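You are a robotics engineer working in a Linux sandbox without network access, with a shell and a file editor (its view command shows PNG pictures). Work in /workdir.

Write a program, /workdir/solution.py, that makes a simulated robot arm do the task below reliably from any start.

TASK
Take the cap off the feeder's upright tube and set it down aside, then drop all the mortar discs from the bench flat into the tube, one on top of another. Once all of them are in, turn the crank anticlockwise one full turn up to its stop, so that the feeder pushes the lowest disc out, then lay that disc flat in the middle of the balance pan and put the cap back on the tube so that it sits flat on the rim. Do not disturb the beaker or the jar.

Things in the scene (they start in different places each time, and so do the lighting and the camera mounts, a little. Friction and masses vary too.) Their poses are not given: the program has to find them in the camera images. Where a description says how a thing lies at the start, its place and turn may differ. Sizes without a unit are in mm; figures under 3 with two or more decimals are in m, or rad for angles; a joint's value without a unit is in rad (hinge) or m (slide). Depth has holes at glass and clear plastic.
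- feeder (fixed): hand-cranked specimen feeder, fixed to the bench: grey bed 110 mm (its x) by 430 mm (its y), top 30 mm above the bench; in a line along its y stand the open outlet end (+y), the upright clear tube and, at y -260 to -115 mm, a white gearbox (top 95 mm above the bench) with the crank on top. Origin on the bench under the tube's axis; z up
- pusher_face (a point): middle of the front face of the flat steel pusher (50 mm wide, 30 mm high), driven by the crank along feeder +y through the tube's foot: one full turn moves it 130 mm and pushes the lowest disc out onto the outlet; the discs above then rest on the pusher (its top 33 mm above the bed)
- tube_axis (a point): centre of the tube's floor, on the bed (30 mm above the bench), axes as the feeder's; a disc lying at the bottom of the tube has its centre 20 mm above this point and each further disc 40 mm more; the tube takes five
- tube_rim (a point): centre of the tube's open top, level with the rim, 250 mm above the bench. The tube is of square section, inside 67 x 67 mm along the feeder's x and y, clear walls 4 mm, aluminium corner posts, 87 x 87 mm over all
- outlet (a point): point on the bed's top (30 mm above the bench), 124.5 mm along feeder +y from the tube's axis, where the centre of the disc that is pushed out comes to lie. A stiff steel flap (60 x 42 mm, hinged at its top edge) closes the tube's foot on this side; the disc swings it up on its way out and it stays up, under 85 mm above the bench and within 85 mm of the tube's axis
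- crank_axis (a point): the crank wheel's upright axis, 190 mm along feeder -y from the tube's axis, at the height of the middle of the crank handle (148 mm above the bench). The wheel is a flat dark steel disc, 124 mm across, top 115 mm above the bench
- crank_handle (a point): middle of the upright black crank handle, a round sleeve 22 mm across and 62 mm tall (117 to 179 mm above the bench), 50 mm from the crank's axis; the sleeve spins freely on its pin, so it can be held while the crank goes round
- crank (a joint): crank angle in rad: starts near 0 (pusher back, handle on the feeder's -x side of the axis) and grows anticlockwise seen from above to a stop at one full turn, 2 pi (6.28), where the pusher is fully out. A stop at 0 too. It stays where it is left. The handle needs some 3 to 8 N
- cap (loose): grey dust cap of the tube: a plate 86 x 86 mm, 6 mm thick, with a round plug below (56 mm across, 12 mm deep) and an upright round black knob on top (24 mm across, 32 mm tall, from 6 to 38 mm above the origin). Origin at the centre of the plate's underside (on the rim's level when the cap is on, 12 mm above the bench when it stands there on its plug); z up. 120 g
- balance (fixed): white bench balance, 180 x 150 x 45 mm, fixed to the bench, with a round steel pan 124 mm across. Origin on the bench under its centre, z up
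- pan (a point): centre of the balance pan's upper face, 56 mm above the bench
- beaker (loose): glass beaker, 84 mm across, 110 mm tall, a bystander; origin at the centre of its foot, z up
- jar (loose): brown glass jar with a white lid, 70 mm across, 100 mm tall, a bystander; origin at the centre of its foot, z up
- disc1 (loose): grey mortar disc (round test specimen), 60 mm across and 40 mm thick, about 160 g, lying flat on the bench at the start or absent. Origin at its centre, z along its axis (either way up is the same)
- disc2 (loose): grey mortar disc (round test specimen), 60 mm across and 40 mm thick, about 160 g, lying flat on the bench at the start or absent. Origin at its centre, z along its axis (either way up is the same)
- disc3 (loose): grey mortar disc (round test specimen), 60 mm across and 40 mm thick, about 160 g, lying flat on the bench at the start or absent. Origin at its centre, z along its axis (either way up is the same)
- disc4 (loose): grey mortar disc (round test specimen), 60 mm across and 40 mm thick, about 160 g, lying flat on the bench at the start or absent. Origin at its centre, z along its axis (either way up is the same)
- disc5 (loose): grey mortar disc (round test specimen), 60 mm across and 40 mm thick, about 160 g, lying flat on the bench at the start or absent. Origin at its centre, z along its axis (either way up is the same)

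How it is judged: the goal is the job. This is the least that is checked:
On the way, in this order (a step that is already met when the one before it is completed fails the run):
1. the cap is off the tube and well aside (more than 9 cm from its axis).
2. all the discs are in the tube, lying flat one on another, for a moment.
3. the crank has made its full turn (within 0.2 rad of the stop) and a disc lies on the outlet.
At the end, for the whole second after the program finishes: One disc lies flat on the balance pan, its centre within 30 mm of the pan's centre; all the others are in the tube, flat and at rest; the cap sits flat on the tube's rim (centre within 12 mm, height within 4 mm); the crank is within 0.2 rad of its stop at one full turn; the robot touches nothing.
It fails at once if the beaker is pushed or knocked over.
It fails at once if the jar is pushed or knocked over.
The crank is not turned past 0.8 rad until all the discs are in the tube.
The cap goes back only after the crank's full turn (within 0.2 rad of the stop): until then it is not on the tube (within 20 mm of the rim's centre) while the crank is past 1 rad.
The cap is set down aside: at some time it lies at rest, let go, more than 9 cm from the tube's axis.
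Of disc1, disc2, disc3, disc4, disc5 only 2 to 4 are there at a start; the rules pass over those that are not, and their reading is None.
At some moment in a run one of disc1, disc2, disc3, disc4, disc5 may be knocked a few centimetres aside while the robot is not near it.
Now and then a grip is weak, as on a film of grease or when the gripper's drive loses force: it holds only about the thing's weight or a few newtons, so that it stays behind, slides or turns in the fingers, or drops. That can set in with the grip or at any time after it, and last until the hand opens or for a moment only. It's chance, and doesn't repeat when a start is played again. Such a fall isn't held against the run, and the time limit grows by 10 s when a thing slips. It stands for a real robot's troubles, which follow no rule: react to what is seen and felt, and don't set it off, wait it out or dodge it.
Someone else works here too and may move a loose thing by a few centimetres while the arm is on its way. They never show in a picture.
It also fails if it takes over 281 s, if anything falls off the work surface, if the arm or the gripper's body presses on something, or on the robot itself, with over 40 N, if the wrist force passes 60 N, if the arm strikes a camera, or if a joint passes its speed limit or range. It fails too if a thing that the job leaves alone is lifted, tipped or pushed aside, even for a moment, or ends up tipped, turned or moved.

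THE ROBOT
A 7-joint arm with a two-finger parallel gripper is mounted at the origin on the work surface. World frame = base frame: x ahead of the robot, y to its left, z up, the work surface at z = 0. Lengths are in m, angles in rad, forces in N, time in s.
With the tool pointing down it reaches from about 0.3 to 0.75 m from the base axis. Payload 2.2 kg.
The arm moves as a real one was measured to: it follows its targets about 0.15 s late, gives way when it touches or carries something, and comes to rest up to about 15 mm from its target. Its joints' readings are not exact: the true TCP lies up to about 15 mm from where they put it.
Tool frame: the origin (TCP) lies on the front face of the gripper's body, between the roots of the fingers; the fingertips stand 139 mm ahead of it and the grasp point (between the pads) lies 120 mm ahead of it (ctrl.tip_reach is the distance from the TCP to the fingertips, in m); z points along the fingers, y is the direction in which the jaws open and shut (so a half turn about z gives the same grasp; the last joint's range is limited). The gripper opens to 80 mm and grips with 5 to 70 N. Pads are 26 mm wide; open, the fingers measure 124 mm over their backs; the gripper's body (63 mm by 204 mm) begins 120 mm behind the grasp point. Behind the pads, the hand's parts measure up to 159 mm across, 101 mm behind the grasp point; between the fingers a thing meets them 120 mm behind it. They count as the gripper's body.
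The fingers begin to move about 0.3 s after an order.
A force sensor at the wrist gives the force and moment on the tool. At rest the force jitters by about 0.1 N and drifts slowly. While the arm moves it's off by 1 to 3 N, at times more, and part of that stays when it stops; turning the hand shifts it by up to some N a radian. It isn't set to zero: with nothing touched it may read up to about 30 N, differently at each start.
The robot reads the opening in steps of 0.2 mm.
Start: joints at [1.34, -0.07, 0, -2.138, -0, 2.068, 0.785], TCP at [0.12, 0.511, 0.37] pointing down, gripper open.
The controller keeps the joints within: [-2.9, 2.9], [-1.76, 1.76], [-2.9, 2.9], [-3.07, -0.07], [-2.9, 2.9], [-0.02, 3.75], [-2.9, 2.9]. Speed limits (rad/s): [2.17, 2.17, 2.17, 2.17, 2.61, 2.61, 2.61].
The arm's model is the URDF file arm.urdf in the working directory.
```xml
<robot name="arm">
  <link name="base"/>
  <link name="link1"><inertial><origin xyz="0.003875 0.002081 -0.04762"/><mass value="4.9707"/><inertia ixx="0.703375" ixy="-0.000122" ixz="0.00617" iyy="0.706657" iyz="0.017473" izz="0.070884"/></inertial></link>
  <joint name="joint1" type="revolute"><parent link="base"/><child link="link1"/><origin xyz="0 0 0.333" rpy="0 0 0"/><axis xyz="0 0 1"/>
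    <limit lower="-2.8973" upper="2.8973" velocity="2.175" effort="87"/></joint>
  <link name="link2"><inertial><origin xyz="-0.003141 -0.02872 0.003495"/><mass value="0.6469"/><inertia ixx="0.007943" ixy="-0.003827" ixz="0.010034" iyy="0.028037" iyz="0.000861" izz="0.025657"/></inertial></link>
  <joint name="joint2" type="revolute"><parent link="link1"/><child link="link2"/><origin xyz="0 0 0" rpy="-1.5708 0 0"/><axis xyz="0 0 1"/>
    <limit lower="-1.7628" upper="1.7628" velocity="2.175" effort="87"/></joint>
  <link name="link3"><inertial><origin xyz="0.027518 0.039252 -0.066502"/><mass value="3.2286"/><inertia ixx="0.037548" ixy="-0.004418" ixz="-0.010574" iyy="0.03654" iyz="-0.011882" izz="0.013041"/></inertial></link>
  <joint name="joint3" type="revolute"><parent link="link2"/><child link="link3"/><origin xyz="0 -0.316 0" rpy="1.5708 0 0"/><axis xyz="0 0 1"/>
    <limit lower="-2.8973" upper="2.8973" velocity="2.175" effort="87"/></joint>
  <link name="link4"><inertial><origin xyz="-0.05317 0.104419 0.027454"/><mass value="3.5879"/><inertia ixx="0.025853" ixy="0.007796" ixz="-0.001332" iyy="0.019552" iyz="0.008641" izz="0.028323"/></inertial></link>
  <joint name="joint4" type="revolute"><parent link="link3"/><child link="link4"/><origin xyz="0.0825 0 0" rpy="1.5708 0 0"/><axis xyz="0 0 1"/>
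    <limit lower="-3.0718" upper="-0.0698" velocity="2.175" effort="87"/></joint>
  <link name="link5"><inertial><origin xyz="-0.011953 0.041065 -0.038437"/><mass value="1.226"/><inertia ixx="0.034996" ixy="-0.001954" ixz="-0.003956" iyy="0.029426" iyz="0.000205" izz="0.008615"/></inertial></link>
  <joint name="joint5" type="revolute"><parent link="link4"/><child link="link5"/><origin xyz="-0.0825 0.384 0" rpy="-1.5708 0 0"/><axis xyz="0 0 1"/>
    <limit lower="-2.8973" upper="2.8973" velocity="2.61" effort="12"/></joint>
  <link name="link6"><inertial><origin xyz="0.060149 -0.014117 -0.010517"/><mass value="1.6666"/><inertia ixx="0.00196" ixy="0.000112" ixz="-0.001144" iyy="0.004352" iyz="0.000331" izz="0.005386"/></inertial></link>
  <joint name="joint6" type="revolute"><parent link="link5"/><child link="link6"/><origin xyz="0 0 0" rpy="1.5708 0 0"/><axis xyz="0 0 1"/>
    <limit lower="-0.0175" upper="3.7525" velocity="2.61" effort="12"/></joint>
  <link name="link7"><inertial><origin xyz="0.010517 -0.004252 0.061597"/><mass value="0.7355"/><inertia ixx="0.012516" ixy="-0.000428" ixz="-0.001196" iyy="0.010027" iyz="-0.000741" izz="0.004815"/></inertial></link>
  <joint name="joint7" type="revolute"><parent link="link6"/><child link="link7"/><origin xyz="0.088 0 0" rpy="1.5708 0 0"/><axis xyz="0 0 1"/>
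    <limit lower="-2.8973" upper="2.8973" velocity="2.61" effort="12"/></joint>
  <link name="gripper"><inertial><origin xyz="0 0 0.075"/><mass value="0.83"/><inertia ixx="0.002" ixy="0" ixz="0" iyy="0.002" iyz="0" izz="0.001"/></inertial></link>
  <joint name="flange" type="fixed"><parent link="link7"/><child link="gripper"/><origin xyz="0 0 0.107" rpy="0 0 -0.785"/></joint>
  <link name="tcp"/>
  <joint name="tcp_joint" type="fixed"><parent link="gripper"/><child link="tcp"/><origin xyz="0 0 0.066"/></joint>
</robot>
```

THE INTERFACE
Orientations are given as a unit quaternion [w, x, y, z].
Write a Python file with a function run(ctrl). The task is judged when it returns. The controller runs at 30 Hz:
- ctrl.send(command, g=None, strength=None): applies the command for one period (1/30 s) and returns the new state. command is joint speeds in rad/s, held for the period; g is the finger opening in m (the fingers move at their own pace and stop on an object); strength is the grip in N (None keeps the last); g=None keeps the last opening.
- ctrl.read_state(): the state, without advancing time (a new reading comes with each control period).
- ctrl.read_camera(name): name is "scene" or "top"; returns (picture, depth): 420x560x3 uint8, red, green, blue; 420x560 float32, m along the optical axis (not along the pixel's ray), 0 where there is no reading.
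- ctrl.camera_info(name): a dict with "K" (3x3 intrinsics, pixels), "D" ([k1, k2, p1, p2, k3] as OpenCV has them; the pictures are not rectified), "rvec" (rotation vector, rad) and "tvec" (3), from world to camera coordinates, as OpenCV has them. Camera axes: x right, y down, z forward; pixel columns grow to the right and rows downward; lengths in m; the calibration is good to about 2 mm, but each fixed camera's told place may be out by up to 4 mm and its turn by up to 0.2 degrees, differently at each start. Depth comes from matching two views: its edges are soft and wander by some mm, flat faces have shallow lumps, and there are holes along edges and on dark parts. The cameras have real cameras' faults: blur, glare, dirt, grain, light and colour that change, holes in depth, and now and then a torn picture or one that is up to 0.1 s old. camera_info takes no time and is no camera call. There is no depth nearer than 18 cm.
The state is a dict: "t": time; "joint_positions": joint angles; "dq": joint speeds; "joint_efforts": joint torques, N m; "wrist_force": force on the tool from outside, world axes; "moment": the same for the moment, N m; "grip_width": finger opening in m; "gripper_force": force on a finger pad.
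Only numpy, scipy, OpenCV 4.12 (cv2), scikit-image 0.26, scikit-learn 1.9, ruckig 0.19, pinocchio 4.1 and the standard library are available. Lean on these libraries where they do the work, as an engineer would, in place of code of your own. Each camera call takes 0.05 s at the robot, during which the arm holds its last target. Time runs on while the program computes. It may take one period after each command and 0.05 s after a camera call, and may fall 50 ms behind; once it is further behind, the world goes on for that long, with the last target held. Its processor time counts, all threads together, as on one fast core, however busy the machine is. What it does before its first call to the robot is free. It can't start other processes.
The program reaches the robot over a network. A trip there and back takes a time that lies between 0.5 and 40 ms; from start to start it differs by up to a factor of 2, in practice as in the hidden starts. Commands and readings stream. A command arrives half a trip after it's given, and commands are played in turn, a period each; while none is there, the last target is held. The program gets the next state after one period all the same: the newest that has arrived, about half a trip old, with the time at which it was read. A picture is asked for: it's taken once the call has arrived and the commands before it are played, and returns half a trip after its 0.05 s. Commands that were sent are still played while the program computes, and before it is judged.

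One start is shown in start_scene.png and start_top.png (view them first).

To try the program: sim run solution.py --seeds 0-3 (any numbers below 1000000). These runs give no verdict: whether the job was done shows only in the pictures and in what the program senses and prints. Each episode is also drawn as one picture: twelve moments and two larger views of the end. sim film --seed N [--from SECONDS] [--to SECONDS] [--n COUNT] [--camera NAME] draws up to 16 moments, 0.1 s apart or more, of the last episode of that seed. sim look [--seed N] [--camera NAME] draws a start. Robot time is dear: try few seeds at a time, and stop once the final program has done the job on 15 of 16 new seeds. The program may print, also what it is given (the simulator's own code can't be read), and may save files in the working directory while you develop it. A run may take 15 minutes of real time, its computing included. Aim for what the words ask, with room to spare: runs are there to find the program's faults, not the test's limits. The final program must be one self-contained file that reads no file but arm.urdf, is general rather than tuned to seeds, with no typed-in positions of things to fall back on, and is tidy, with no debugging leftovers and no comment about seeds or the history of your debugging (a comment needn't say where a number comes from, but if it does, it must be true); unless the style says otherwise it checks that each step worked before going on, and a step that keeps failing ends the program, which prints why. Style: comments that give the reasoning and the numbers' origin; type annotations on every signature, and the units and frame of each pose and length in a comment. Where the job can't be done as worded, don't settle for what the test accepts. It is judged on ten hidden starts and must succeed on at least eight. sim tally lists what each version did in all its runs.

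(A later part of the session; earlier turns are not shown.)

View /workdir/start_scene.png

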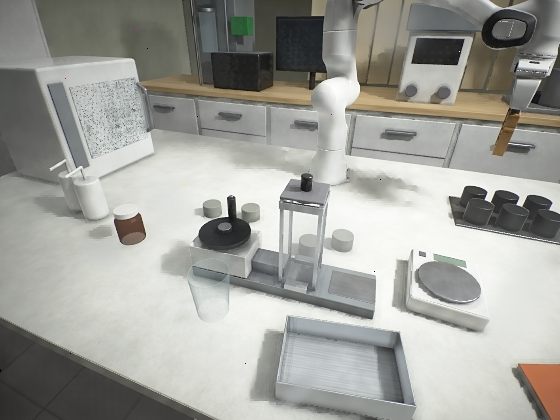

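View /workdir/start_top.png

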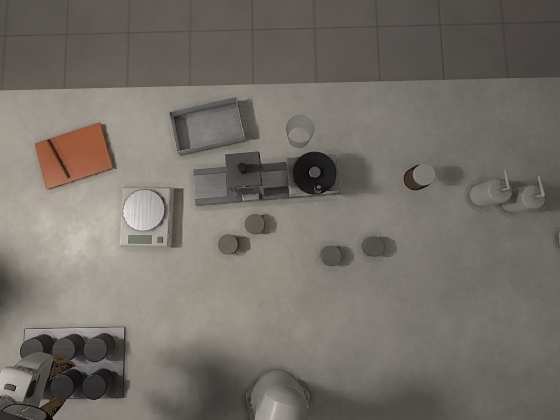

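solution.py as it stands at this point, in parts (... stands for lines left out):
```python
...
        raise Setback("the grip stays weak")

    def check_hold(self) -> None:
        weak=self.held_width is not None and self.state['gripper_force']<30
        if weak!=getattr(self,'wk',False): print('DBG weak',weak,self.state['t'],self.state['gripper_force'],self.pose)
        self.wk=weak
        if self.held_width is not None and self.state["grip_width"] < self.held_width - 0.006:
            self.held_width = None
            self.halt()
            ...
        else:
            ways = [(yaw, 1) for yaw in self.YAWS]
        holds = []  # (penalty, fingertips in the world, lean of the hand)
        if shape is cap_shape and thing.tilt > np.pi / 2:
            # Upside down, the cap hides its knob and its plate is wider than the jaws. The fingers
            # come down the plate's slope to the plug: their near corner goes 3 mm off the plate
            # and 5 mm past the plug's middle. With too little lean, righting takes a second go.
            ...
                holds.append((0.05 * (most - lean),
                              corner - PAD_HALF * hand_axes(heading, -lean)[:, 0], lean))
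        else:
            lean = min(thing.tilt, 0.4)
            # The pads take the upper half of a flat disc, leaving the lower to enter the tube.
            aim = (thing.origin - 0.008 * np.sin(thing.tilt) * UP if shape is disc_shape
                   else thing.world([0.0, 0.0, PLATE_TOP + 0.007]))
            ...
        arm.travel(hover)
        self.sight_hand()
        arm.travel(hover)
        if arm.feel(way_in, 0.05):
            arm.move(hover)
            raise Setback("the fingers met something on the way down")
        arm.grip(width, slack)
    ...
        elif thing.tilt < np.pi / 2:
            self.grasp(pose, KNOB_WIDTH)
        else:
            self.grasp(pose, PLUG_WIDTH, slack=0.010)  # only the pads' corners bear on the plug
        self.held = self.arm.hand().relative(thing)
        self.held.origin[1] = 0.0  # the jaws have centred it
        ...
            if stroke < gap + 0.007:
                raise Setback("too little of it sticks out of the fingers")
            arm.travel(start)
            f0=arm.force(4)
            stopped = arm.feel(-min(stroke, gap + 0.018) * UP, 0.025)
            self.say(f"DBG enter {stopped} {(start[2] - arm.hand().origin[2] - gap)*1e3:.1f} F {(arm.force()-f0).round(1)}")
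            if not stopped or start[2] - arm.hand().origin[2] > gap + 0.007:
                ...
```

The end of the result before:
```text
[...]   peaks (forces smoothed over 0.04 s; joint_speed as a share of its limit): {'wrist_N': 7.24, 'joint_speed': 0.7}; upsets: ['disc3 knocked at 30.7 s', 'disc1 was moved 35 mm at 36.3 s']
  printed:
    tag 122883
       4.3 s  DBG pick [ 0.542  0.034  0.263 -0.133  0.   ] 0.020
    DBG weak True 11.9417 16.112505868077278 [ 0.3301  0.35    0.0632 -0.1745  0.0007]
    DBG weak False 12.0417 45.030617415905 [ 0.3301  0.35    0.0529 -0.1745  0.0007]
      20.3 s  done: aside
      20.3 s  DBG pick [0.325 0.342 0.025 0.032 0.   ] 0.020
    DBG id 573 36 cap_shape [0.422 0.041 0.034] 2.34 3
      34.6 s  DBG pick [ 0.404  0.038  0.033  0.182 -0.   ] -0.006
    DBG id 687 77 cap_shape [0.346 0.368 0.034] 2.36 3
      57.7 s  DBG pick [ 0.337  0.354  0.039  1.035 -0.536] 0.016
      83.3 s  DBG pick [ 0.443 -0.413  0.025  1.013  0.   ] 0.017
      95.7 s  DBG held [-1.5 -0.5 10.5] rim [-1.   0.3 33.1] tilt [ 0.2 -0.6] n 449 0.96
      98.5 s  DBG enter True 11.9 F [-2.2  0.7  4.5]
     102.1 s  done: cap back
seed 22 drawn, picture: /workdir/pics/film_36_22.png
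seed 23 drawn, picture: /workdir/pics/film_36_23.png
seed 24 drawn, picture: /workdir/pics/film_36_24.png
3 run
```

```bash
cd /workdir; python3 - <<'E'
s=open('solution.py').read()
i=s.index("            # Upside down, the cap hides");j=s.index("        else:\n            lean = min(")
s=s[:i]+'''            # Upside down, the cap hides its knob and its plate is wider than the jaws, so the pads
            # take the plug, with their near corner 2 mm off the plate. The more nearly they come
            # along the plate, the further past the plug's middle they go. With too little lean,
            # righting takes a second go.
            along_plate = thing.tilt - np.pi / 2
            downhill = hand_axes(heading, -along_plate)[:, 2]
            most = np.clip(along_plate - 0.25, 0.0, 0.6)
            for lean in (most, most / 2, 0.0, -0.25):
                corner = (thing.world([0.0, 0.0, -0.002])
                          + 0.006 * np.cos(2 * (along_plate - lean)) * downhill)
                holds.append((0.05 * (most - lean),
                              corner - PAD_HALF * hand_axes(heading, -lean)[:, 0], lean))
'''+s[j:]
s=s.replace("slack=0.010)  # only the pads' corners bear on the plug","slack=0.016)  # the pads' corners give far more")
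open('solution.py','w').write(s)
E
cat solution.py fault2.txt wrap.txt > devf.py; sim run devf.py --seeds 23-25 | grep -v -E 'DBG (hand|learn|stack|crank seen)'
```

```text
seed 23: ran (80.41 s, 1.38 s of it while the program computed)
  peaks (forces smoothed over 0.04 s; joint_speed as a share of its limit): {'wrist_N': 16.1, 'joint_speed': 0.65}; upsets: ['disc3 knocked at 34.0 s', 'disc1 was moved 27 mm at 36.3 s']
  printed:
    tag 125738
       4.8 s  DBG pick [ 0.584  0.009  0.263 -0.291  0.   ] 0.019
      20.9 s  done: aside
      20.9 s  DBG pick [ 0.365  0.134  0.024 -0.146  0.   ] 0.020
    DBG id 703 93 cap_shape [0.497 0.015 0.039] 3.09 3
      34.3 s  DBG pick [ 0.491  0.02   0.038 -0.766  0.25 ] -0.034
      40.2 s  cap back: the fingers met something on the way down
    DBG id 708 91 cap_shape [0.495 0.014 0.038] 3.09 3
      43.0 s  DBG pick [ 0.49   0.019  0.038 -0.781  0.25 ] -0.033
      49.1 s  cap back: the fingers met something on the way down
    DBG id 688 110 cap_shape [0.496 0.013 0.038] 3.11 3
      51.9 s  DBG pick [ 0.49   0.017  0.037 -0.605  0.25 ] -0.024
      57.7 s  cap back: the fingers met something on the way down
    DBG id 694 102 cap_shape [0.496 0.013 0.038] 3.13 3
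      60.4 s  DBG pick [ 0.491  0.019  0.037 -0.816  0.25 ] -0.037
      66.5 s  cap back: the fingers met something on the way down
    DBG id 698 99 cap_shape [0.496 0.014 0.038] 3.12 3
      69.3 s  DBG pick [ 0.491  0.019  0.037 -0.755  0.25 ] -0.033
      75.3 s  cap back: the fingers met something on the way down
    DBG id 697 106 cap_shape [0.497 0.015 0.038] 3.12 3
      78.1 s  cap back: there is no way in for the fingers
    DBG id 687 108 cap_shape [0.495 0.014 0.038] 3.12 3
    stopped: could not cap back: there is no way in for the fingers
seed 24: ran (52.49 s, 0.94 s of it while the program computed)
  peaks (forces smoothed over 0.04 s; joint_speed as a share of its limit): {'wrist_N': 9.47, 'joint_speed': 0.65}; upsets: ['disc3 knocked at 30.7 s']
  printed:
    tag 122883
       4.5 s  DBG pick [ 0.542  0.033  0.263 -0.1    0.   ] 0.020
      20.6 s  done: aside
      20.6 s  DBG pick [ 0.325  0.342  0.025 -0.001  0.   ] 0.020
      34.4 s  DBG pick [0.357 0.114 0.026 1.473 0.   ] 0.016
      45.1 s  DBG held [ 3.6 -0.5 13.3] rim [ 4.2 -0.  29.4] tilt [-0.8  0.7] n 631 0.98
      47.3 s  DBG enter True 11.4 F [-1.9  0.   4.6]
      50.8 s  done: cap back
seed 25: ran (85.07 s, 1.46 s of it while the program computed)
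  peaks (forces smoothed over 0.04 s; joint_speed as a share of its limit): {'wrist_N': 8.64, 'joint_speed': 0.64}
  printed:
    tag 125128
       4.7 s  DBG pick [ 0.582 -0.054  0.262  0.041  0.   ] 0.020
      19.9 s  done: aside
      19.9 s  DBG pick [ 0.391 -0.371  0.026 -0.07   0.   ] 0.020
    DBG weak True 27.85 11.930495090782642 [ 0.3909 -0.3714  0.2751 -0.0696  0.    ]
    DBG weak False 27.95 45.12892305850983 [ 0.3913 -0.3704  0.2934 -0.0694  0.    ]
    DBG id 554 48 cap_shape [ 0.444 -0.026  0.032] 2.36 3
      33.9 s  DBG pick [ 0.433 -0.035  0.034  0.671 -0.   ] -0.014
    DBG id 311 14 cap_shape [ 0.395 -0.372  0.04 ] 1.56 35
      52.9 s  DBG pick [ 0.405 -0.363  0.04   0.705 -0.4  ] 0.018
      60.6 s  cap back: the fingers closed to 0 mm on a thing 24 mm wide
      65.6 s  DBG pick [ 0.353 -0.402  0.025  0.622  0.   ] 0.018
      76.8 s  DBG held [-4.9 -3.8  9.9] rim [-4.1  3.2 33.5] tilt [ 0.4 -1.4] n 371 0.96
      79.5 s  DBG enter True 12.2 F [-1.3  0.5  3.5]
      83.3 s  done: cap back
seed 23 drawn, picture: /workdir/pics/film_39_23.png
seed 24 drawn, picture: /workdir/pics/film_39_24.png
seed 25 drawn, picture: /workdir/pics/film_39_25.png
3 run
```

```bash
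cd /workdir; python3 - <<'E'
import re
s=open('solution.py').read()
def rep(a,b):
    global s
    assert s.count(a)==1,(s.count(a),a)
    s=s.replace(a,b)
rep('''        if shape is cap_shape and thing.tilt > np.pi / 2:
''','''        if thing.tilt > np.pi - 2 * FLAT:  # the cap, standing on its knob: take it by the plug
            ways = [(yaw, 1) for yaw in self.YAWS]
            holds.append((0.0, thing.world([0.0, 0.0, -0.003]), 0.0))
        elif shape is cap_shape and thing.tilt > np.pi / 2:
''')
rep('''        if arm.feel(way_in, 0.05):
''','''        if arm.feel(way_in, 0.05) and np.linalg.norm(arm.pose[:3] - pose[:3]) > 0.004:
''')
open('solution_dbg.py','w').write(s)
rep('''        weak=self.held_width is not None and self.state['gripper_force']<30
''','')
rep("        self.wk=weak\n","")
rep("            f0=arm.force(4)\n","")
s=''.join(l for l in s.splitlines(True) if 'DBG' not in l)
open('solution.py','w').write(s)
E
awk 'length>100{print FILENAME": "FNR}' solution.py; sed -n '335,1200p' solution.py | head -420
```

```bash
cd /workdir; sed -n '755,1200p' solution.py
```

```text
solution.py: 988
        self.tcp, self.flange = (self.model.getFrameId(n) for n in ("tcp", "gripper"))
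        self.low = self.model.lowerPositionLimit + 0.03
        self.high = self.model.upperPositionLimit - 0.03
        self.sightings: list[Array] = []  # rows of: place (m), shift (m), turn (rad) of the hand
        self.error_map = np.zeros((4, 3))  # (1, place) -> true fingertips less the readings' ones
        self.lean = np.eye(3)  # turns the readings' tool axes into the true ones
        self.state = ctrl.read_state()
        self.joints = np.array(self.state["joint_positions"])  # where the joints should be
        self.target = self.joints.copy()  # what the controller has been told
        self.past = deque([self.joints] * (self.DELAY + 1), self.DELAY + 1)
        self.forces = deque([np.array(self.state["wrist_force"])], 6)
        self.speed, self.push, self.trim = np.zeros(7), np.zeros(7), np.zeros(7)
        self.yielding = False  # True in contact, where correcting the path would build up force
        self.opening = OPEN
        self.held_width: float | None = None
        start = self.hand()
        self.pose = np.r_[start.origin, start.yaw, 0.0]  # the hand pose being followed

    # ---- kinematics

    def error_at(self, place: Array) -> Array:
        return np.r_[1.0, place] @ self.error_map

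    def learn(self, shift: Array, turn: Array) -> None:
        """Take in a sighting of the hand, `shift` (m) and `turn` (rad) from where it should be.

        Small joint offsets give an error that is smooth over the workspace, so the shift is
        fitted as affine in position, with slopes of some 15 mm/m weighed against 1 mm of noise.
        """
        place = self.pose[:3]
        before = self.error_at(place)
        self.sightings.append(np.r_[place, before + shift, pin.log3(self.lean) + turn])
        places, shifts, turns = np.hsplit(np.array(self.sightings), 3)
        design = np.c_[np.ones(len(places)), places]
        ridge = np.diag([0.0, 1.0, 1.0, 1.0]) * (1 / 15) ** 2
        self.error_map = np.linalg.solve(design.T @ design + ridge, design.T @ shifts)
        self.lean = pin.exp3(turns.mean(axis=0) * [1.0, 1.0, 0.0])
        self.pose = shifted(self.pose, self.error_at(place) - before)

    def hand(self) -> Pose:
        """The tool frame now, with its origin moved out to the fingertips."""
        pin.framesForwardKinematics(self.model, self.data, np.array(self.state["joint_positions"]))
        tcp = self.data.oMf[self.tcp]
        tips = tcp.translation + tcp.rotation[:, 2] * self.ctrl.tip_reach
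        return Pose(tips + self.error_at(tips), self.lean @ tcp.rotation)

    def jacobian(self, joints: Array, frame: int) -> Array:
        return pin.computeFrameJacobian(self.model, self.data, joints, frame,
                                        pin.LOCAL_WORLD_ALIGNED)

    def solve(self, pose: Array, joints: Array, rounds: int = 3) -> tuple[Array, float]:
        """Joints for a hand pose, starting from `joints`, and the miss that remains (m or rad).

        A weak pull of joint 3 towards zero uses up the spare freedom and keeps the elbow up.
        """
        axes = self.lean.T @ hand_axes(pose[3], pose[4])
        place = pose[:3] - self.error_at(pose[:3]) - axes[:, 2] * self.ctrl.tip_reach
        for _ in range(rounds):
            jacobian = self.jacobian(joints, self.tcp)
            now = pin.updateFramePlacement(self.model, self.data, self.tcp)
            miss = np.r_[place - now.translation, pin.log3(axes @ now.rotation.T)]
            normal, pull = jacobian.T @ jacobian + 1e-5 * np.eye(7), jacobian.T @ miss
            normal[2, 2] += 1e-4
            pull[2] -= 1e-4 * joints[2]
            step = np.linalg.solve(normal, pull)
            joints = np.clip(joints + step / max(1.0, abs(step).max() / 0.3), self.low, self.high)
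        return joints, float(np.linalg.norm(miss))

    def reaches(self, pose: Array) -> bool:
        """Whether a hand pose can be held with every joint inside its range."""
        bearing = np.arctan2(pose[1], pose[0])
        wrist = np.pi / 4 + bearing - pose[3]  # joint 7 when the hand points down
        if abs(wrist) > 2.6:
            return False
        return self.solve(pose, np.array([bearing, 0.2, 0, -2.2, 0, 2.4, wrist]), 15)[1] < 0.002

    # ---- servo

    def step(self, pose: Array) -> None:
        """Follow `pose` for one period."""
        joints = self.solve(pose, self.joints)[0]
        speed = (joints - self.joints) / DT
        acceleration = np.clip((speed - self.speed) / DT, -4.0, 4.0)
        self.pose, self.joints, self.speed = pose, joints, speed
        self.past.append(joints)
        lag = self.past[0] - self.state["joint_positions"]
        if self.yielding:
            lag = np.zeros(7)
        flange = self.jacobian(joints, self.flange)
        spring = np.diag(self.JOINT_SPRING) + flange.T * self.FLANGE_SPRING @ flange
        damper = np.diag(self.JOINT_DAMPER) + flange.T * self.FLANGE_DAMPER @ flange
        inertia = pin.crba(self.model, self.data, joints)
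        # Push each joint the way it has to go, with a little less than its friction.
        self.push += 0.6 * (np.clip((speed + 6.0 * lag) / 0.008, -1, 1) - self.push)
        calm = 1 / (1 + (abs(speed).max() / 0.1) ** 2)  # at speed, the lag is mostly timing
        self.trim = np.clip(self.trim + 1.5 * calm * DT * spring @ lag, -4.0, 4.0)
        torque = (inertia @ acceleration + damper @ speed + 0.92 * self.FRICTION * self.push
                  + self.trim)
        wanted = np.clip(joints + np.linalg.solve(spring, torque), self.low, self.high)
        command = np.clip((wanted - self.target) / DT, -1.3 * self.SPEED, 1.3 * self.SPEED)
        self.target = self.target + command * DT
        self.state = self.ctrl.send(command, g=self.opening, strength=GRIP)
        self.forces.append(np.array(self.state["wrist_force"]))

    def wait(self, seconds: float) -> None:
        for _ in range(round(seconds / DT)):
            self.step(self.pose)

    def settle(self) -> None:
        """Wait, for a second at most, until the fingertips rest within 0.7 mm of their goal."""
        for count in range(30):
            self.step(self.pose)
            if (count > self.DELAY and abs(self.state["dq"]).max() < 0.015
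                    and np.linalg.norm(self.hand().origin - self.pose[:3]) < 0.0007):
                return

    def force(self, periods: int = 2) -> Array:
        """Wrist force (N, world, not zeroed), averaged over the last few periods."""
        return np.mean(list(self.forces)[-periods:], axis=0)

    # ---- moves

    def move(self, *poses: Array) -> None:
        """Go through hand poses in straight minimum-jerk legs whose ends overlap a little."""
        start = self.pose
        legs = np.diff([start, *poses], axis=0)
        legs = legs[abs(legs).max(axis=1) > 1e-5]
        if not len(legs):
            return
        # m/s and m/s^2. A load goes gently, so that it does not swing round between the pads.
        top_speed, top_acceleration = (0.55, 1.3) if self.held_width is None else (0.35, 0.6)
        spans, joints, pose = [], self.joints, start
        for leg in legs:
            # A minimum-jerk leg peaks at 1.875 times its mean speed and 5.77 length / span^2.
            length = np.linalg.norm(leg[:3])
            span = max(0.35, 1.875 * length / top_speed, np.sqrt(5.77 * length / top_acceleration),
                       np.sqrt(5.77 * abs(leg[3:]).max() / 3.0))
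            for _ in range(8):
                pose, before = pose + leg / 8, joints
                joints, miss = self.solve(pose, joints, 6)
                if miss > 0.01:
                    raise Setback("the path leaves the arm's reach")
                span = max(span, 1.875 * 8 * np.max(abs(joints - before) / self.SPEED))
            spans.append(span)
        spans = np.array(spans)
        begins = np.r_[0.0, np.cumsum(spans[:-1] - 0.3 * np.minimum(spans[:-1], spans[1:]))]
        self.yielding = False
        for time in np.arange(DT, begins[-1] + spans[-1] + DT, DT):
            u = np.clip((time - begins) / spans, 0, 1)
            self.step(start + (u ** 3 * (10 - 15 * u + 6 * u ** 2)) @ legs)
            self.check_hold()

    def travel(self, goal: Array, height: float = TRAVEL_Z) -> None:
        """Go up to `height` (m, fingertips), across, and down to `goal`; then settle."""
        rise, above = self.pose.copy(), goal.copy()
        rise[2], above[2] = max(rise[2], height), max(goal[2], height)
        self.move(*([goal] if near(goal, self.pose, 0.02) else [rise, above, goal]))
        self.settle()

    def feel(self, offset: Array, speed: float) -> bool:
        """Creep by `offset` (m, world) at `speed` (m/s); return True if something stopped it."""
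        self.wait(0.1)
        rest, start, length = self.force(4), self.pose, np.linalg.norm(offset)
        done, pace, still = 0.0, 0.0, 0
        while still <= self.DELAY + 1:
            pace = min(pace + 0.25 * DT, speed, np.sqrt(2 * 0.25 * (length - done)))
            done = min(done + pace * DT, length)
            still += done >= length
            self.step(shifted(start, offset * done / length))
            self.check_hold()
            change = self.force() - rest
            if -change @ offset / length > TOUCH or np.linalg.norm(change) > 2 * TOUCH:
                self.relax()
                return True
        return False

    def relax(self) -> None:
        """Bring the goal back to where the hand is, which takes the load off a contact."""
        self.yielding = True
        start, offset = self.pose, self.hand().origin - self.pose[:3]
        for share in np.linspace(0.25, 1, 4):
            self.step(shifted(start, share * offset))

    def halt(self) -> None:
        """Brake from whatever speed the hand has."""
        jacobian = self.jacobian(self.joints, self.tcp)
        twist = jacobian @ self.speed
        for share in np.linspace(1, 0, 8)[1:]:
            self.step(self.pose + share * DT * np.r_[twist[:3], twist[5], 0.0])

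    # ---- fingers

    def grip(self, width: float, slack: float) -> None:
        """Close on something `width` +- `slack` (m) across; take a new hold if it feels weak."""
        for _ in range(3):
            self.opening, self.yielding = 0.0, True
            self.wait(0.4)
            widths: deque[float] = deque(maxlen=5)
            for _ in range(60):
                self.step(self.pose)
                widths.append(self.state["grip_width"])
                if len(widths) == 5 and np.ptp(widths) < 0.0005 and widths[-1] < OPEN - 0.002:
                    break
            if abs(widths[-1] + PAD_GIVE - width) > slack:
                raise Setback(f"the fingers closed to {widths[-1] * 1e3:.0f} mm "
                              f"on a thing {width * 1e3:.0f} mm wide")
            if self.state["gripper_force"] > GRIP / 2:
                self.held_width = widths[-1]
                return
            self.release(width + 0.012)
        raise Setback("the grip stays weak")

    def check_hold(self) -> None:
        if self.held_width is not None and self.state["grip_width"] < self.held_width - 0.006:
            self.held_width = None
            self.halt()
            raise Setback("it slipped out of the fingers")

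    def release(self, opening: float = OPEN) -> None:
        self.opening, self.held_width = opening, None
        for _ in range(60):
            self.step(self.pose)
            if self.state["grip_width"] > opening - 0.002:
                break
        self.yielding = False


# ------------------------------------------------------------------------------------- bench


class Bench:
    """What the cameras know: the fixed things from a first survey, the loose ones on demand."""

    def __init__(self, top: Camera, scene: Camera) -> None:
        self.top, self.scene = top, scene
        top_depth, scene_depth = top.depth(5), scene.depth(5)
        top.level(top_depth)
        scene.level(scene_depth)
        from_top = self.fit_feeder(top.points(top_depth), self.guess_feeder(top.points(top_depth)))
        self.feeder = self.fit_feeder(scene.points(scene_depth), from_top)
        # Once both are level, the cameras differ by little more than a sideways shift.
        top.pose.origin = top.pose.origin + self.feeder.origin - from_top.origin
        self.view = top.points(top_depth)  # the top camera's latest points
        self.rim = self.feeder.world([0.0, 0.0, RIM_TOP])
        self.pan = self.find_pan()
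        self.background = self.bare_heights()  # m, for each pixel of the top camera
        self.discs: list[Pose] = []  # those outside the tube
        self.cap: Pose | None = None
        self.find_loose()

    # ---- fixed things

    @staticmethod
    def guess_feeder(points: Array) -> Pose:
        """The cap and the wheel are the widest level patches at their heights."""
        centres = []
        for height in (RIM_TOP + PLATE_TOP, WHEEL_TOP):
            patch = in_reach(points) & (abs(points[..., 2] - height) < 0.008)
            if centres:
                patch &= near(points, centres[0], 0.28) & ~near(points, centres[0], 0.10)
            labels, count = ndimage.label(patch)
            if not count:
                raise Failure("the feeder is not in view")
            largest = np.argmax(np.bincount(labels[patch]))
            centres.append(points[labels == largest].mean(axis=0))
        along = centres[0] - centres[1]
        return Pose.upright([*centres[0][:2], 0.0], np.arctan2(-along[0], along[1]))

    @staticmethod
    def fit_feeder(points: Array, guess: Pose) -> Pose:
        points = points[points[..., 2] > 0.008]
        local = guess.local(points)
        posts = (tube_shape(local) < 0.015) & (between(local[:, 2], 0.036, 0.229) < 0)
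        points = points[(feeder_shape(local) < 0.015) & ~posts]
        if len(points) > 1000:
            feeder, on_it = fit(points, feeder_shape, guess, (0, 1, 5))
            if on_it.mean() > 0.55:
                return feeder
        raise Failure("what is in view does not match the feeder's shape")

    def find_pan(self) -> Array:
        """Centre of the pan's face: the widest round patch at its height."""
        smooth = cv2.medianBlur(np.nan_to_num(self.view[..., 2]).astype(np.float32), 5)
        patch = in_reach(self.view) & (abs(smooth - PAN_TOP) < 0.0055)
        pixel, radius = widest(patch)
        if radius < 12:  # the pan's radius is some 20 pixels
            raise Failure("the balance pan is not in view")
        level = self.top.at_height(PAN_TOP)
        centre = level[pixel]
        for _ in range(3):
            centre = level[patch & near(level, centre, 0.068)].mean(axis=0)
        return centre

    def bare_heights(self) -> Array:
        """The first view's heights with the discs on the bench taken out."""
        heights = self.view[..., 2]
        # Dark parts have depth in some frames only: give each hole its nearest neighbour's height.
        nearest = ndimage.distance_transform_edt(np.isnan(heights), return_distances=False,
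                                                 return_indices=True)
        heights = heights[tuple(nearest)]
        level = self.top.at_height(2 * DISC_HALF)
        # The bed and the balance are about as tall as a disc, but a 90 mm circle fits in them.
        broad = cv2.morphologyEx(np.uint8(heights > 0.02), cv2.MORPH_OPEN,
                                 cv2.getStructuringElement(cv2.MORPH_ELLIPSE, (31, 31)))
        patch = in_reach(level) & (abs(heights - 2 * DISC_HALF) < 0.009) & (broad == 0)
        while True:
            pixel, radius = widest(patch)
            if radius < 6:  # a disc's radius is some 10 pixels
                return heights
            centre = level[pixel]
            ring = near(level, centre, 0.048) & ~near(level, centre, 0.038)
            if radius < 12.5 and np.mean(heights[ring] < 0.015) > 0.55:
                heights[near(level, centre, 0.037)] = 0.0
            patch &= ~near(level, centre, 0.033)

    def refine_rim(self, points: Array) -> None:
        """Fit the open tube's collar (7 to 19 mm under the rim) in a scene camera view."""
        points = points[between(points[..., 2], RIM_TOP - 0.019, RIM_TOP - 0.007) < 0]
        local = self.feeder.local(points)
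        points = points[(tube_shape(local) < 0.008) & (abs(local[:, :2]).max(axis=1) > 0.037)]
        if len(points) > 100:
            tube, on_it = fit(points, tube_shape, self.feeder, (0, 1))
            if on_it.mean() > 0.8:
                self.rim = tube.world([0.0, 0.0, RIM_TOP])

    # ---- loose things

    def look(self) -> None:
        self.view = self.top.look()
        self.find_loose()

    def arm_pixels(self) -> Array:
        """Where the top camera sees the arm at the lookout, with the soft edge around it."""
        return cv2.dilate(np.uint8(self.view[..., 2] > 0.32), np.ones((7, 7))) > 0

    def find_loose(self) -> None:
        """Explain whatever stands above the background as discs or the cap."""
        heights = self.view[..., 2]
        x, y, _ = np.moveaxis(self.feeder.local(self.view), -1, 0)
        floor = self.background.copy()
        # The feeder's moving parts count as background: pusher and flap, and the crank.
        floor[(abs(x) < 0.036) & (between(y, -0.12, 0.092) < 0)] = 0.080
        floor[np.hypot(x, y - CRANK_Y) < 0.070] = HANDLE_TOP
        floor[np.maximum(abs(x), abs(y)) < TUBE_HALF + 0.008] = RIM_TOP - 0.008
        left = in_reach(self.view) & (heights > floor + 0.010) & ~self.arm_pixels()
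        self.discs, self.cap = [], None
        while True:
            (row, column), radius = widest(left)
            if radius < 5:  # 15 mm; anything thinner is the flicker of an edge
                return
            window = np.s_[max(row - 28, 0):row + 29, max(column - 28, 0):column + 29]
            core = cv2.circle(np.zeros(left.shape, np.uint8), (column, row), int(radius), 1, -1) > 0
            found = self.identify(self.view[core & left], self.view[window].reshape(-1, 3),
                                  left[window].ravel())
            if found is not None:
                shape, pose = found
                left[left] = shape(pose.local(self.view[left])) > 0.008
                if shape is cap_shape:
                    self.cap = pose
                # A disc has to rest on something, which tells it from the lid of a shifted jar.
                elif pose.origin[2] < floor[core].max() + 0.068:
                    self.discs.append(pose)
            left &= ~core

    def identify(self, core: Array, points: Array, raised: Array) -> tuple[Shape, Pose] | None:
        """Say which thing the patch of points `core` belongs to, and how that thing lies.

        `points` is the view around it, and `raised` marks those not yet explained.
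        """
        if len(core) < 30:
            return None
        centre = np.median(core, axis=0)
        valid = np.isfinite(points[:, 2])
        points, raised = points[valid], raised[valid]
        own = points[raised & near(points, centre, 0.065)]
        close = own[near(own, centre, 0.040)]
        edge = np.radians(cv2.minAreaRect(own[:, :2].astype(np.float32))[2])
        eye = self.top.pose.origin

        def judge(shape: Shape, guess: Pose, free: Sequence[int]) -> tuple[int, int, Shape, Pose]:
            """Fit; count the pixels that show the thing, and those that should but do not."""
            pose = fit(own if shape is cap_shape else close, shape, guess, free)[0]
            shown = raised & (abs(shape(pose.local(points))) < 0.004)
            others = points[~shown & near(points, pose.origin, 0.12)]
            levels = pose.origin[2] + np.arange(-0.04, 0.041, 0.004)[:, None, None]
            on_rays = eye + (others - eye) * (levels - eye[2]) / (others[:, 2:] - eye[2])
            inside = shape(pose.local(on_rays.reshape(-1, 3))).reshape(len(levels), -1) < -0.001
            return int(shown.sum()), int(inside.any(axis=0).sum()), shape, pose

        def best() -> tuple[int, int, Shape, Pose]:
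            return max(trials, key=lambda trial: trial[0] - trial[1])

        trials = [judge(disc_shape, Pose.upright(centre - DISC_HALF * UP), (0, 1, 2)),
                  judge(cap_shape, Pose.upright(centre - PLATE_TOP * UP, edge), (0, 1, 2, 5)),
                  # Standing on its knob, the cap shows a plug that could pass for a disc.
                  judge(cap_shape, Pose(centre - PLUG_DEPTH * UP, hand_axes(edge, 0.0)), range(6))]
        if best()[1] > 0.22 * best()[0]:  # not lying flat: it has been dropped
            for heading in edge + np.arange(8) * np.pi / 4:
                # Leaning or on its side; leaning, or upside down on its knob and one edge.
                for shape, tilt, below in ((disc_shape, 0.6, 0.024), (disc_shape, np.pi / 2, 0.028),
                                           (cap_shape, 0.5, PLATE_TOP), (cap_shape, 2.45, 0.010)):
                    axes = Rotation.from_euler("yz", [tilt, heading]).as_matrix()
                    trials.append(judge(shape, Pose(centre - below * UP, axes),
                                        range(5 if shape is disc_shape else 6)))
        shown, missing, shape, pose = best()
        if shown < 130 or missing > 0.5 * shown:  # a disc's face covers some 320 pixels
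            return None
        if shape is disc_shape and pose.axes[2, 2] < 0:
            pose = Pose(pose.origin, pose.axes * [1.0, -1.0, -1.0])
        return shape, pose

    def stacked(self) -> int | None:
        """How many discs lie flat in the tube, or None if the height in there fits no number."""
        through = abs(self.feeder.local(self.top.at_height(RIM_TOP))[..., :2]).max(axis=-1)
        inside = self.view[(through < BORE_HALF - 0.006) & near(self.view, self.rim, 0.025)]
        if len(inside) < 8:
            return None
        # A disc on its side or wedged is out by up to 20 mm; the camera is good to about 2.
        count = (np.median(inside[:, 2]) - BED_TOP) / (2 * DISC_HALF)
        return round(count) if abs(count - round(count)) < 0.15 and count < 5.5 else None
```

```text

    def crank_angle(self, about: float) -> float | None:
        """The crank's angle, counting whole turns so as to come nearest to `about`."""
        local = self.feeder.local(self.view) - [0.0, CRANK_Y, 0.0]
        handle = local[near(local, np.zeros(2), 0.070)
                       & (between(local[..., 2], HANDLE_TOP - 0.03, HANDLE_TOP + 0.01) < 0)]
        if len(handle) < 8:
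            return None
        x, y, _ = handle.mean(axis=0)
        return about + wrap(np.arctan2(-y, -x) - about)

    def handle_at(self, angle: float) -> Array:
        """The point on the bench under the crank's handle."""
        return self.feeder.world([-CRANK_RADIUS * np.cos(angle),
                                  CRANK_Y - CRANK_RADIUS * np.sin(angle), 0.0])

    def obstacles(self) -> Array:
        """Points on everything that stands on the bench, glass included."""
        arm = self.arm_pixels()
        found = [self.view[(self.view[..., 2] > 0.008) & ~arm]]
        # Glass shows as a broad hole in the depth: take it to be as tall as the beaker.
        holes = cv2.morphologyEx(np.uint8(np.isnan(self.view[..., 2])), cv2.MORPH_OPEN,
                                 np.ones((4, 4))) > 0
        glass = self.top.at_height(0.110)[holes & ~arm]
        found.append(glass[~near(glass, self.pan, 0.13) & ~near(glass, self.rim, 0.09)
                           & ~near(glass, self.feeder.world([0.0, CRANK_Y, 0.0]), 0.07)])
        # The camera does not see the tube's clear walls, so they are put in from its size.
        grid = np.linspace(-TUBE_HALF, TUBE_HALF, 7)
        found.append(self.feeder.world([(x, y, z) for x in grid for y in grid
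                                        for z in np.linspace(0.05, RIM_TOP, 9)
                                        if max(abs(x), abs(y)) > BORE_HALF]))
        return np.vstack(found)

    def free_spot(self) -> Array:
        """A clear place on the bench (m, world), near the tube and in view of both cameras."""
        x, y = np.meshgrid(np.arange(0.33, 0.56, 0.01), np.arange(-0.42, 0.42, 0.01))
        spots = np.c_[x.ravel(), y.ravel()]
        spots = spots[np.linalg.norm(spots, axis=1) > 0.37]
        room = cKDTree(self.obstacles()[::2, :2]).query(spots)[0]
        sight = spots - self.scene.pose.origin[:2]
        to_tube = self.rim[:2] - self.scene.pose.origin[:2]
        aside = abs(sight @ [to_tube[1], -to_tube[0]]) / np.linalg.norm(sight, axis=1)
        # 13 cm of room lets the cap and a neighbour each be shifted without meeting. A line of
        # sight that passes the tube by 12 cm lets the scene camera see the whole hand there.
        merit = (np.minimum(room, 0.13) + 0.3 * np.minimum(aside, 0.12)
                 - 0.05 * np.linalg.norm(spots - self.rim[:2], axis=1))
        best = np.argmax(merit)
        if room[best] < 0.075:
            raise Failure("there is no free place on the bench")
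        return np.r_[spots[best], 0.0]


def clearance(obstacles: Array, pose: Array) -> float:
    """Least sideways gap (m) between obstacles and the open hand as it comes in to `pose`."""
    x, y, z = Pose(pose[:3], hand_axes(pose[3], pose[4])).local(obstacles).T
    reach = 0.004 - z  # how far up the hand each point comes, with 4 mm to spare
    thick = np.interp(reach, FINGER_STATIONS, FINGER_THICKNESS)
    gaps = [solid(abs(x) - PAD_HALF, between(abs(y) - OPEN / 2, 0.0, thick))[reach > 0],
            solid(abs(x) - 0.0315, abs(y) - 0.102)[reach > BODY_START],
            # The wrist, and the lobe that the camera shows over the body's +y half.
            (np.hypot(x, y) - 0.050)[reach > 0.195],
            (np.hypot(x - 0.015, y - 0.055) - 0.035)[reach > 0.195],
            # The forearm's end, 88 mm off the tool's axis, to whichever side it is turned.
            (np.hypot(x, y) - 0.150)[reach > 0.26]]
    return float(np.concatenate([*gaps, [1.0]]).min())


def levelling_pitch(held: Pose) -> float:
    """The hand's pitch that brings a thing (pose in the hand's frame) nearest to lying flat."""
    return float(np.arctan2(held.axes[0, 2], -held.axes[2, 2]))


# --------------------------------------------------------------------------------------- job


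class Job:
    """The steps of the task. Each starts from a fresh look and is checked by the next one."""

    YAWS = np.radians(np.arange(-120, 181, 10))  # headings worth trying, given joint 7's range

    def __init__(self, ctrl: Any) -> None:
        top, scene = Camera(ctrl, "top"), Camera(ctrl, "scene")
        self.arm = Arm(ctrl)
        self.bench = Bench(top, scene)
        self.held: Pose | None = None  # the cap or disc in the fingers, in the hand's frame
        self.loaded = 0  # discs known to be in the tube
        self.crank = 0.0  # rad, as last known

    def say(self, text: str) -> None:
        print(f"{self.arm.state['t']:6.1f} s  {text}")

    def achieve(self, name: str, done: Callable[[], bool], attempt: Callable[[], None]) -> None:
        """Make attempts, with a look after each, until the look shows the step done."""
        reason = "the result does not pass the check"
        for _ in range(TRIES):
            if done():
                break
            try:
                attempt()
            except Setback as setback:
                reason = str(setback)
                self.say(f"{name}: {reason}")
                self.free_hand()
            self.arm.travel(LOOKOUT)
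            self.bench.look()
        if not done():
            raise Failure(f"could not {name}: {reason}")
        self.say(f"done: {name}")

    def free_hand(self) -> None:
        """After a setback, put down whatever is still being carried, and open the fingers."""
        if self.held is not None and self.arm.held_width is not None:
            try:
                self.put_down(self.bench.free_spot())
            except Setback as setback:
                self.say(f"putting it down: {setback}")
        self.let_go()

    # ---- handling

    def sight_hand(self) -> None:
        """Correct the arm's readings, if the scene camera sees the hand."""
        arm, scene = self.arm, self.bench.scene
        error = hand_error(scene, scene.look(), arm.hand(), arm.state["grip_width"])
        if error is not None and np.linalg.norm(error[0]) < 0.03:
            arm.learn(*error)

    def calibrate(self) -> None:
        """Show the hand to the scene camera over the tube, or beside it if the view is spoilt."""
        for sideways in (0.0, 0.08, -0.08, 0.16, -0.16):
            self.arm.travel(np.array([self.bench.rim[0], self.bench.rim[1] + sideways,
                                      TRAVEL_Z + 0.005, 0.0, 0.0]))
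            self.sight_hand()
            if self.arm.sightings:
                return
        raise Failure("the scene camera does not see the hand")

    def choose(self, options: list[tuple[float, Array]], obstacles: Array) -> tuple[float, Array]:
        """Merit and hand pose of the best of some (penalty, hand pose) options.

        Merit is the gap around the hand, up to 20 mm, less the penalty; -inf if none will do.
        """
        merit, choice = -np.inf, options[0][1]
        obstacles = obstacles[near(obstacles, choice, 0.13 + obstacles[:, 2])]
        for penalty, pose in sorted(options, key=lambda option: option[0]):
            if 0.02 - penalty <= merit:
                break
            gap = min(clearance(obstacles, pose), 0.02)
            if gap > 0.0 and gap - penalty > merit and self.arm.reaches(pose):
                merit, choice = gap - penalty, pose
        return merit, choice

    def plan_grasp(self, thing: Pose, shape: Shape) -> tuple[float, Array]:
        """Merit and hand pose of the best grasp of a disc or the cap."""
        # For a tilted thing the jaws lie along the axis it is tilted about, so that the hand's
        # pitch can right it; the hand leans the way the thing does, to share out the turn.
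        heading = np.arctan2(thing.axes[1, 2], thing.axes[0, 2])
        if thing.tilt > FLAT:
            ways = [(heading + half * np.pi, 1 if half % 2 else -1) for half in range(-2, 3)]
        elif shape is cap_shape:  # square to the plate, so that it goes back square to the tube
            ways = [(wrap(thing.yaw, np.pi / 2) + k * np.pi / 2, 1) for k in (-1, 0, 1)]
        else:
            ways = [(yaw, 1) for yaw in self.YAWS]
        holds = []  # (penalty, fingertips in the world, lean of the hand)
        if thing.tilt > np.pi - 2 * FLAT:  # the cap, standing on its knob: take it by the plug
            ways = [(yaw, 1) for yaw in self.YAWS]
            holds.append((0.0, thing.world([0.0, 0.0, -0.003]), 0.0))
        elif shape is cap_shape and thing.tilt > np.pi / 2:
            # Upside down, the cap hides its knob and its plate is wider than the jaws, so the pads
            # take the plug, with their near corner 2 mm off the plate. The more nearly they come
            # along the plate, the further past the plug's middle they go. With too little lean,
            # righting takes a second go.
            along_plate = thing.tilt - np.pi / 2
            downhill = hand_axes(heading, -along_plate)[:, 2]
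            most = np.clip(along_plate - 0.25, 0.0, 0.6)
            for lean in (most, most / 2, 0.0, -0.25):
                corner = (thing.world([0.0, 0.0, -0.002])
                          + 0.006 * np.cos(2 * (along_plate - lean)) * downhill)
                holds.append((0.05 * (most - lean),
                              corner - PAD_HALF * hand_axes(heading, -lean)[:, 0], lean))
        else:
            lean = min(thing.tilt, 0.4)
            # The pads take the upper half of a flat disc, leaving the lower to enter the tube.
            aim = (thing.origin - 0.008 * np.sin(thing.tilt) * UP if shape is disc_shape
                   else thing.world([0.0, 0.0, PLATE_TOP + 0.007]))
            # Gripping higher or leaning otherwise are last resorts, for a thing that is hemmed in.
            for rise in (0.0, 0.006, 0.012):
                for more in (0.0, -0.3, 0.3):
                    holds.append((rise + 0.05 * abs(more), aim + rise * UP, lean + more))
        options = [(penalty + 0.003 * abs(yaw), np.r_[tips, yaw, sign * lean])
                   for yaw, sign in ways for penalty, tips, lean in holds]
        obstacles = self.bench.obstacles()
        return self.choose(options, obstacles[shape(thing.local(obstacles)) > 0.008])

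    def grasp(self, pose: Array, width: float, slack: float = 0.0035) -> None:
        """Come in to the hand pose along the fingers, and grip something `width` (m) across."""
        arm = self.arm
        way_in = 0.055 * hand_axes(pose[3], pose[4])[:, 2]
        hover = shifted(pose, -way_in)
        arm.travel(hover)
        self.sight_hand()
        arm.travel(hover)
        if arm.feel(way_in, 0.05) and np.linalg.norm(arm.pose[:3] - pose[:3]) > 0.004:
            arm.move(hover)
            raise Setback("the fingers met something on the way down")
        arm.grip(width, slack)

    def pick(self, things: list[Pose], shape: Shape) -> Pose:
        """Grip whichever of `things` has most room around it, and return that one."""
        if not things:
            raise Setback("it is not in view, or lies in a way that cannot be made out")
        (merit, pose), thing = max(((self.plan_grasp(thing, shape), thing) for thing in things),
                                   key=lambda plan: plan[0][0])
        if merit == -np.inf:
            raise Setback("there is no way in for the fingers")
        if shape is disc_shape:
            self.grasp(pose, 2 * DISC_RADIUS)
        elif thing.tilt < np.pi / 2:
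            self.grasp(pose, KNOB_WIDTH)
        else:
            self.grasp(pose, PLUG_WIDTH, slack=0.016)  # the pads' corners give far more
        self.held = self.arm.hand().relative(thing)
        self.held.origin[1] = 0.0  # the jaws have centred it
        return thing

    def pick_cap(self) -> Pose:
        return self.pick([] if self.bench.cap is None else [self.bench.cap], cap_shape)

    def let_go(self) -> None:
        self.held = None
        self.arm.release()

    def carrying_pose(self, place: Array, yaw: float) -> Array:
        """The hand pose that holds the load level, or as near as may be, with its origin at `place`."""
        pitch = np.clip(levelling_pitch(self.held), -MAX_PITCH, MAX_PITCH)
        return np.r_[place - hand_axes(yaw, pitch) @ self.held.origin, yaw, pitch]

    def put_down(self, spot: Array) -> None:
        """Lay the load on the surface at `spot` (m, world), carrying it no higher than need be."""
        arm, obstacles = self.arm, self.bench.obstacles()
        # A load that the hand cannot quite level stands taller, and drops flat when let go.
        askew = np.clip(abs(levelling_pitch(self.held)) - MAX_PITCH, 0.0, np.pi / 2)
        place = spot + (0.035 + 0.035 * np.sin(askew)) * UP
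        options = [(0.003 * abs(yaw - arm.pose[3]), self.carrying_pose(place, yaw))
                   for yaw in self.YAWS]
        merit, goal = self.choose(options, obstacles[~near(obstacles, spot, 0.07)])
        if merit == -np.inf:
            raise Setback("there is no room to put it down")
        track = np.linspace(arm.pose[:2], goal[:2], 40)
        distance = cKDTree(track).query(obstacles[:, :2])[0]
        # The load hangs 25 mm below the fingertips, and the hand's body starts 139 mm above them.
        height = max(obstacles[distance < 0.075, 2].max(initial=0.0) + 0.055,
                     obstacles[distance < 0.14, 2].max(initial=0.0) - 0.100)
        leaning = max(abs(goal[4]), abs(arm.pose[4])) > 0.2
        arm.travel(goal, TRAVEL_Z if leaning else min(height, TRAVEL_Z))
        lowest_tips = spot[2] + 0.004 + PAD_HALF * abs(np.sin(goal[4]))
        arm.feel((lowest_tips - goal[2]) * UP, 0.025)
        self.let_go()
        arm.move(shifted(arm.pose, -0.06 * hand_axes(goal[3], goal[4])[:, 2]))

    def see_load(self, shape: Shape) -> Pose:
        """Measure the load, which hangs over the tube, and the rim in one view; return its pose."""
        view = self.bench.scene.look()
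        self.bench.refine_rim(view)
        hand = self.arm.hand()
        guess = hand.place(self.held)
        points = view[near(view, guess.origin, 0.075) & (view[..., 2] > RIM_TOP + 0.004)]
        x, y, z = hand.local(points).T
        finger = (abs(x) < PAD_HALF + 0.006) & (abs(y) > self.arm.state["grip_width"] / 2 - 0.004)
        points = points[~(finger & (z < 0.005)) & (shape(guess.local(points)) < 0.02)]
        self.arm.check_hold()
        if len(points) > 100:
            load, on_it = fit(points, shape, guess, range(5 if shape is disc_shape else 6))
            if on_it.mean() > 0.75:
                self.held = hand.relative(load)
                return load
        raise Setback("the load is not seen clearly between the fingers")

    def hover_over_tube(self, shape: Shape, bottom: float, yaw: float) -> Pose:
        """Hold the load level over the bore, undoing any turn in the fingers; return its pose."""
        for _ in range(3):
            goal = self.carrying_pose(self.bench.rim + (bottom + 0.020) * UP, yaw)
            if abs(goal[4]) > 0.45:
                break
            self.arm.travel(goal)
            load = self.see_load(shape)
            if load.tilt < FLAT and abs(levelling_pitch(self.held) - goal[4]) < FLAT / 2:
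                return load
        raise Setback("it has turned too far in the fingers")

    def enter_tube(self, shape: Shape, bottom: float, yaw: float) -> None:
        """Lower the load, whose underside is `bottom` (m) below its origin, into the bore.

        It stops when the load seats or the fingertips are 4 mm above the rim. Should it land on
        the rim, the places 3 mm to each side, about the bore's play, are tried.
        """
        arm, bench = self.arm, self.bench
        gap = 0.006
        for x, y in ((0, 0), (1, 0), (-1, 0), (0, 1), (0, -1)):
            load = self.hover_over_tube(shape, bottom, yaw)
            place = bench.rim + bench.feeder.axes @ [0.003 * x, 0.003 * y, bottom + gap]
            start = np.r_[arm.hand().origin + place - load.origin, arm.pose[3:]]
            stroke = start[2] - PAD_HALF * abs(np.sin(start[4])) - RIM_TOP - 0.004
            if stroke < gap + 0.007:
                raise Setback("too little of it sticks out of the fingers")
            arm.travel(start)
            stopped = arm.feel(-min(stroke, gap + 0.018) * UP, 0.025)
            if not stopped or start[2] - arm.hand().origin[2] > gap + 0.007:
                return
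        raise Setback("it does not go into the tube")

    # ---- the steps

    def cap_aside(self) -> bool:
        cap = self.bench.cap
        return cap is not None and not near(cap.origin, self.bench.rim, 0.13)

    def remove_cap(self) -> None:
        self.pick_cap()
        self.put_down(self.bench.free_spot())
        self.arm.settle()
        self.sight_hand()  # a sighting down at the bench, where the discs are

    def load_disc(self) -> None:
        bench = self.bench
        on_tube = [disc for disc in bench.discs if disc.origin[2] > RIM_TOP - DISC_HALF]
        if not on_tube and bench.stacked() != self.loaded:
            raise Setback("a disc does not lie flat in the tube, and is out of the fingers' reach")
        if self.pick(on_tube or bench.discs, disc_shape).tilt > FLAT:
            self.put_down(bench.free_spot())  # to be taken up afresh once it lies flat
            return
        self.enter_tube(disc_shape, DISC_HALF, 0.0)
        if self.see_load(disc_shape).tilt > 1.5 * FLAT:
            raise Setback("it has turned on its way into the tube")
        self.let_go()

    def turn_crank(self) -> None:
        """Hold the spinning sleeve at a fixed heading and carry it round to the stop."""
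        arm, bench = self.arm, self.bench
        angle = bench.crank_angle(self.crank)
        if angle is None:
            raise Setback("the crank's handle is not in view")
        self.crank = angle
        # 36 mm of the sleeve between the pads leaves the gripper's body 30 mm above the rim.
        height = (HANDLE_TOP - 0.036) * UP
        # The jaws lie along the feeder's y, so at the stop a pad pushes the handle squarely.
        self.grasp(np.r_[bench.handle_at(angle) + height, bench.feeder.yaw, 0.0], HANDLE_WIDTH)
        rest, pace = arm.force(4), 0.0
        # The hand lags by the load over the arm's stiffness, so the goal runs on past the stop.
        while angle < 2 * np.pi + 0.45:
            pace = min(pace + 1.5 * DT, 1.1 if angle < 2 * np.pi - 0.3 else 0.4)  # rad/s
            angle += pace * DT
            arm.step(np.r_[bench.handle_at(angle) + height, arm.pose[3:]])
            x, y, _ = bench.feeder.local(arm.hand().origin)
            self.crank += wrap(np.arctan2(CRANK_Y - y, -x) - self.crank)
            arm.check_hold()
            load = np.linalg.norm(arm.force() - rest)
            if load > 28.0:
                arm.relax()
                raise Setback("the crank is jammed")
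            if load > 13.0 and self.crank > 2 * np.pi - 0.1:  # it turns with 8 N at most
                break
        arm.relax()
        self.let_go()

    def crank_turned(self) -> bool:
        angle = self.bench.crank_angle(self.crank)
        return angle is not None and angle > 2 * np.pi - 0.12 and bool(self.bench.discs)

    def disc_on_pan(self) -> bool:
        return any(np.linalg.norm(disc.origin - self.bench.pan - DISC_HALF * UP) < 0.012
                   and disc.tilt < FLAT for disc in self.bench.discs)

    def weigh_disc(self) -> None:
        self.pick(self.bench.discs, disc_shape)
        self.put_down(self.bench.pan)

    def cap_seated(self) -> bool:
        cap, rim = self.bench.cap, self.bench.rim
        # The plug has 5.5 mm of play each way; caught on the rim it would lift the cap 6 mm.
        return (cap is not None and near(cap.origin, rim, 0.009)
                and abs(cap.origin[2] - RIM_TOP) < 0.0035 and cap.tilt < FLAT)

    def replace_cap(self) -> None:
        if self.pick_cap().tilt > FLAT:
            self.put_down(self.bench.free_spot())
            return
        self.enter_tube(cap_shape, PLUG_DEPTH, self.bench.feeder.yaw)
        self.let_go()

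    def run(self) -> None:
        bench = self.bench
        total = len(bench.discs)
        if not total:
            raise Failure("there is no disc on the bench")
        self.say(f"found the feeder, the pan and {total} discs")
        self.calibrate()
        self.achieve("set the cap aside", self.cap_aside, self.remove_cap)
        while self.loaded < total or bench.discs:
            self.achieve(f"load disc {self.loaded + 1}",
                         lambda: bench.stacked() == self.loaded + 1, self.load_disc)
            self.loaded += 1
        self.achieve("turn the crank", self.crank_turned, self.turn_crank)
        # Either of the last two may be undone, by a knock, while the other is being done.
        for _ in range(TRIES):
            self.achieve("lay the disc on the pan", self.disc_on_pan, self.weigh_disc)
            self.achieve("put the cap back", self.cap_seated, self.replace_cap)
            if self.disc_on_pan():
                self.say("the job is done")
                return
        raise Failure("the disc does not stay on the pan")


def run(ctrl: Any) -> None:
    try:
        Job(ctrl).run()
    except (Failure, Setback) as failure:
        print(f"stopped: {failure}")
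```

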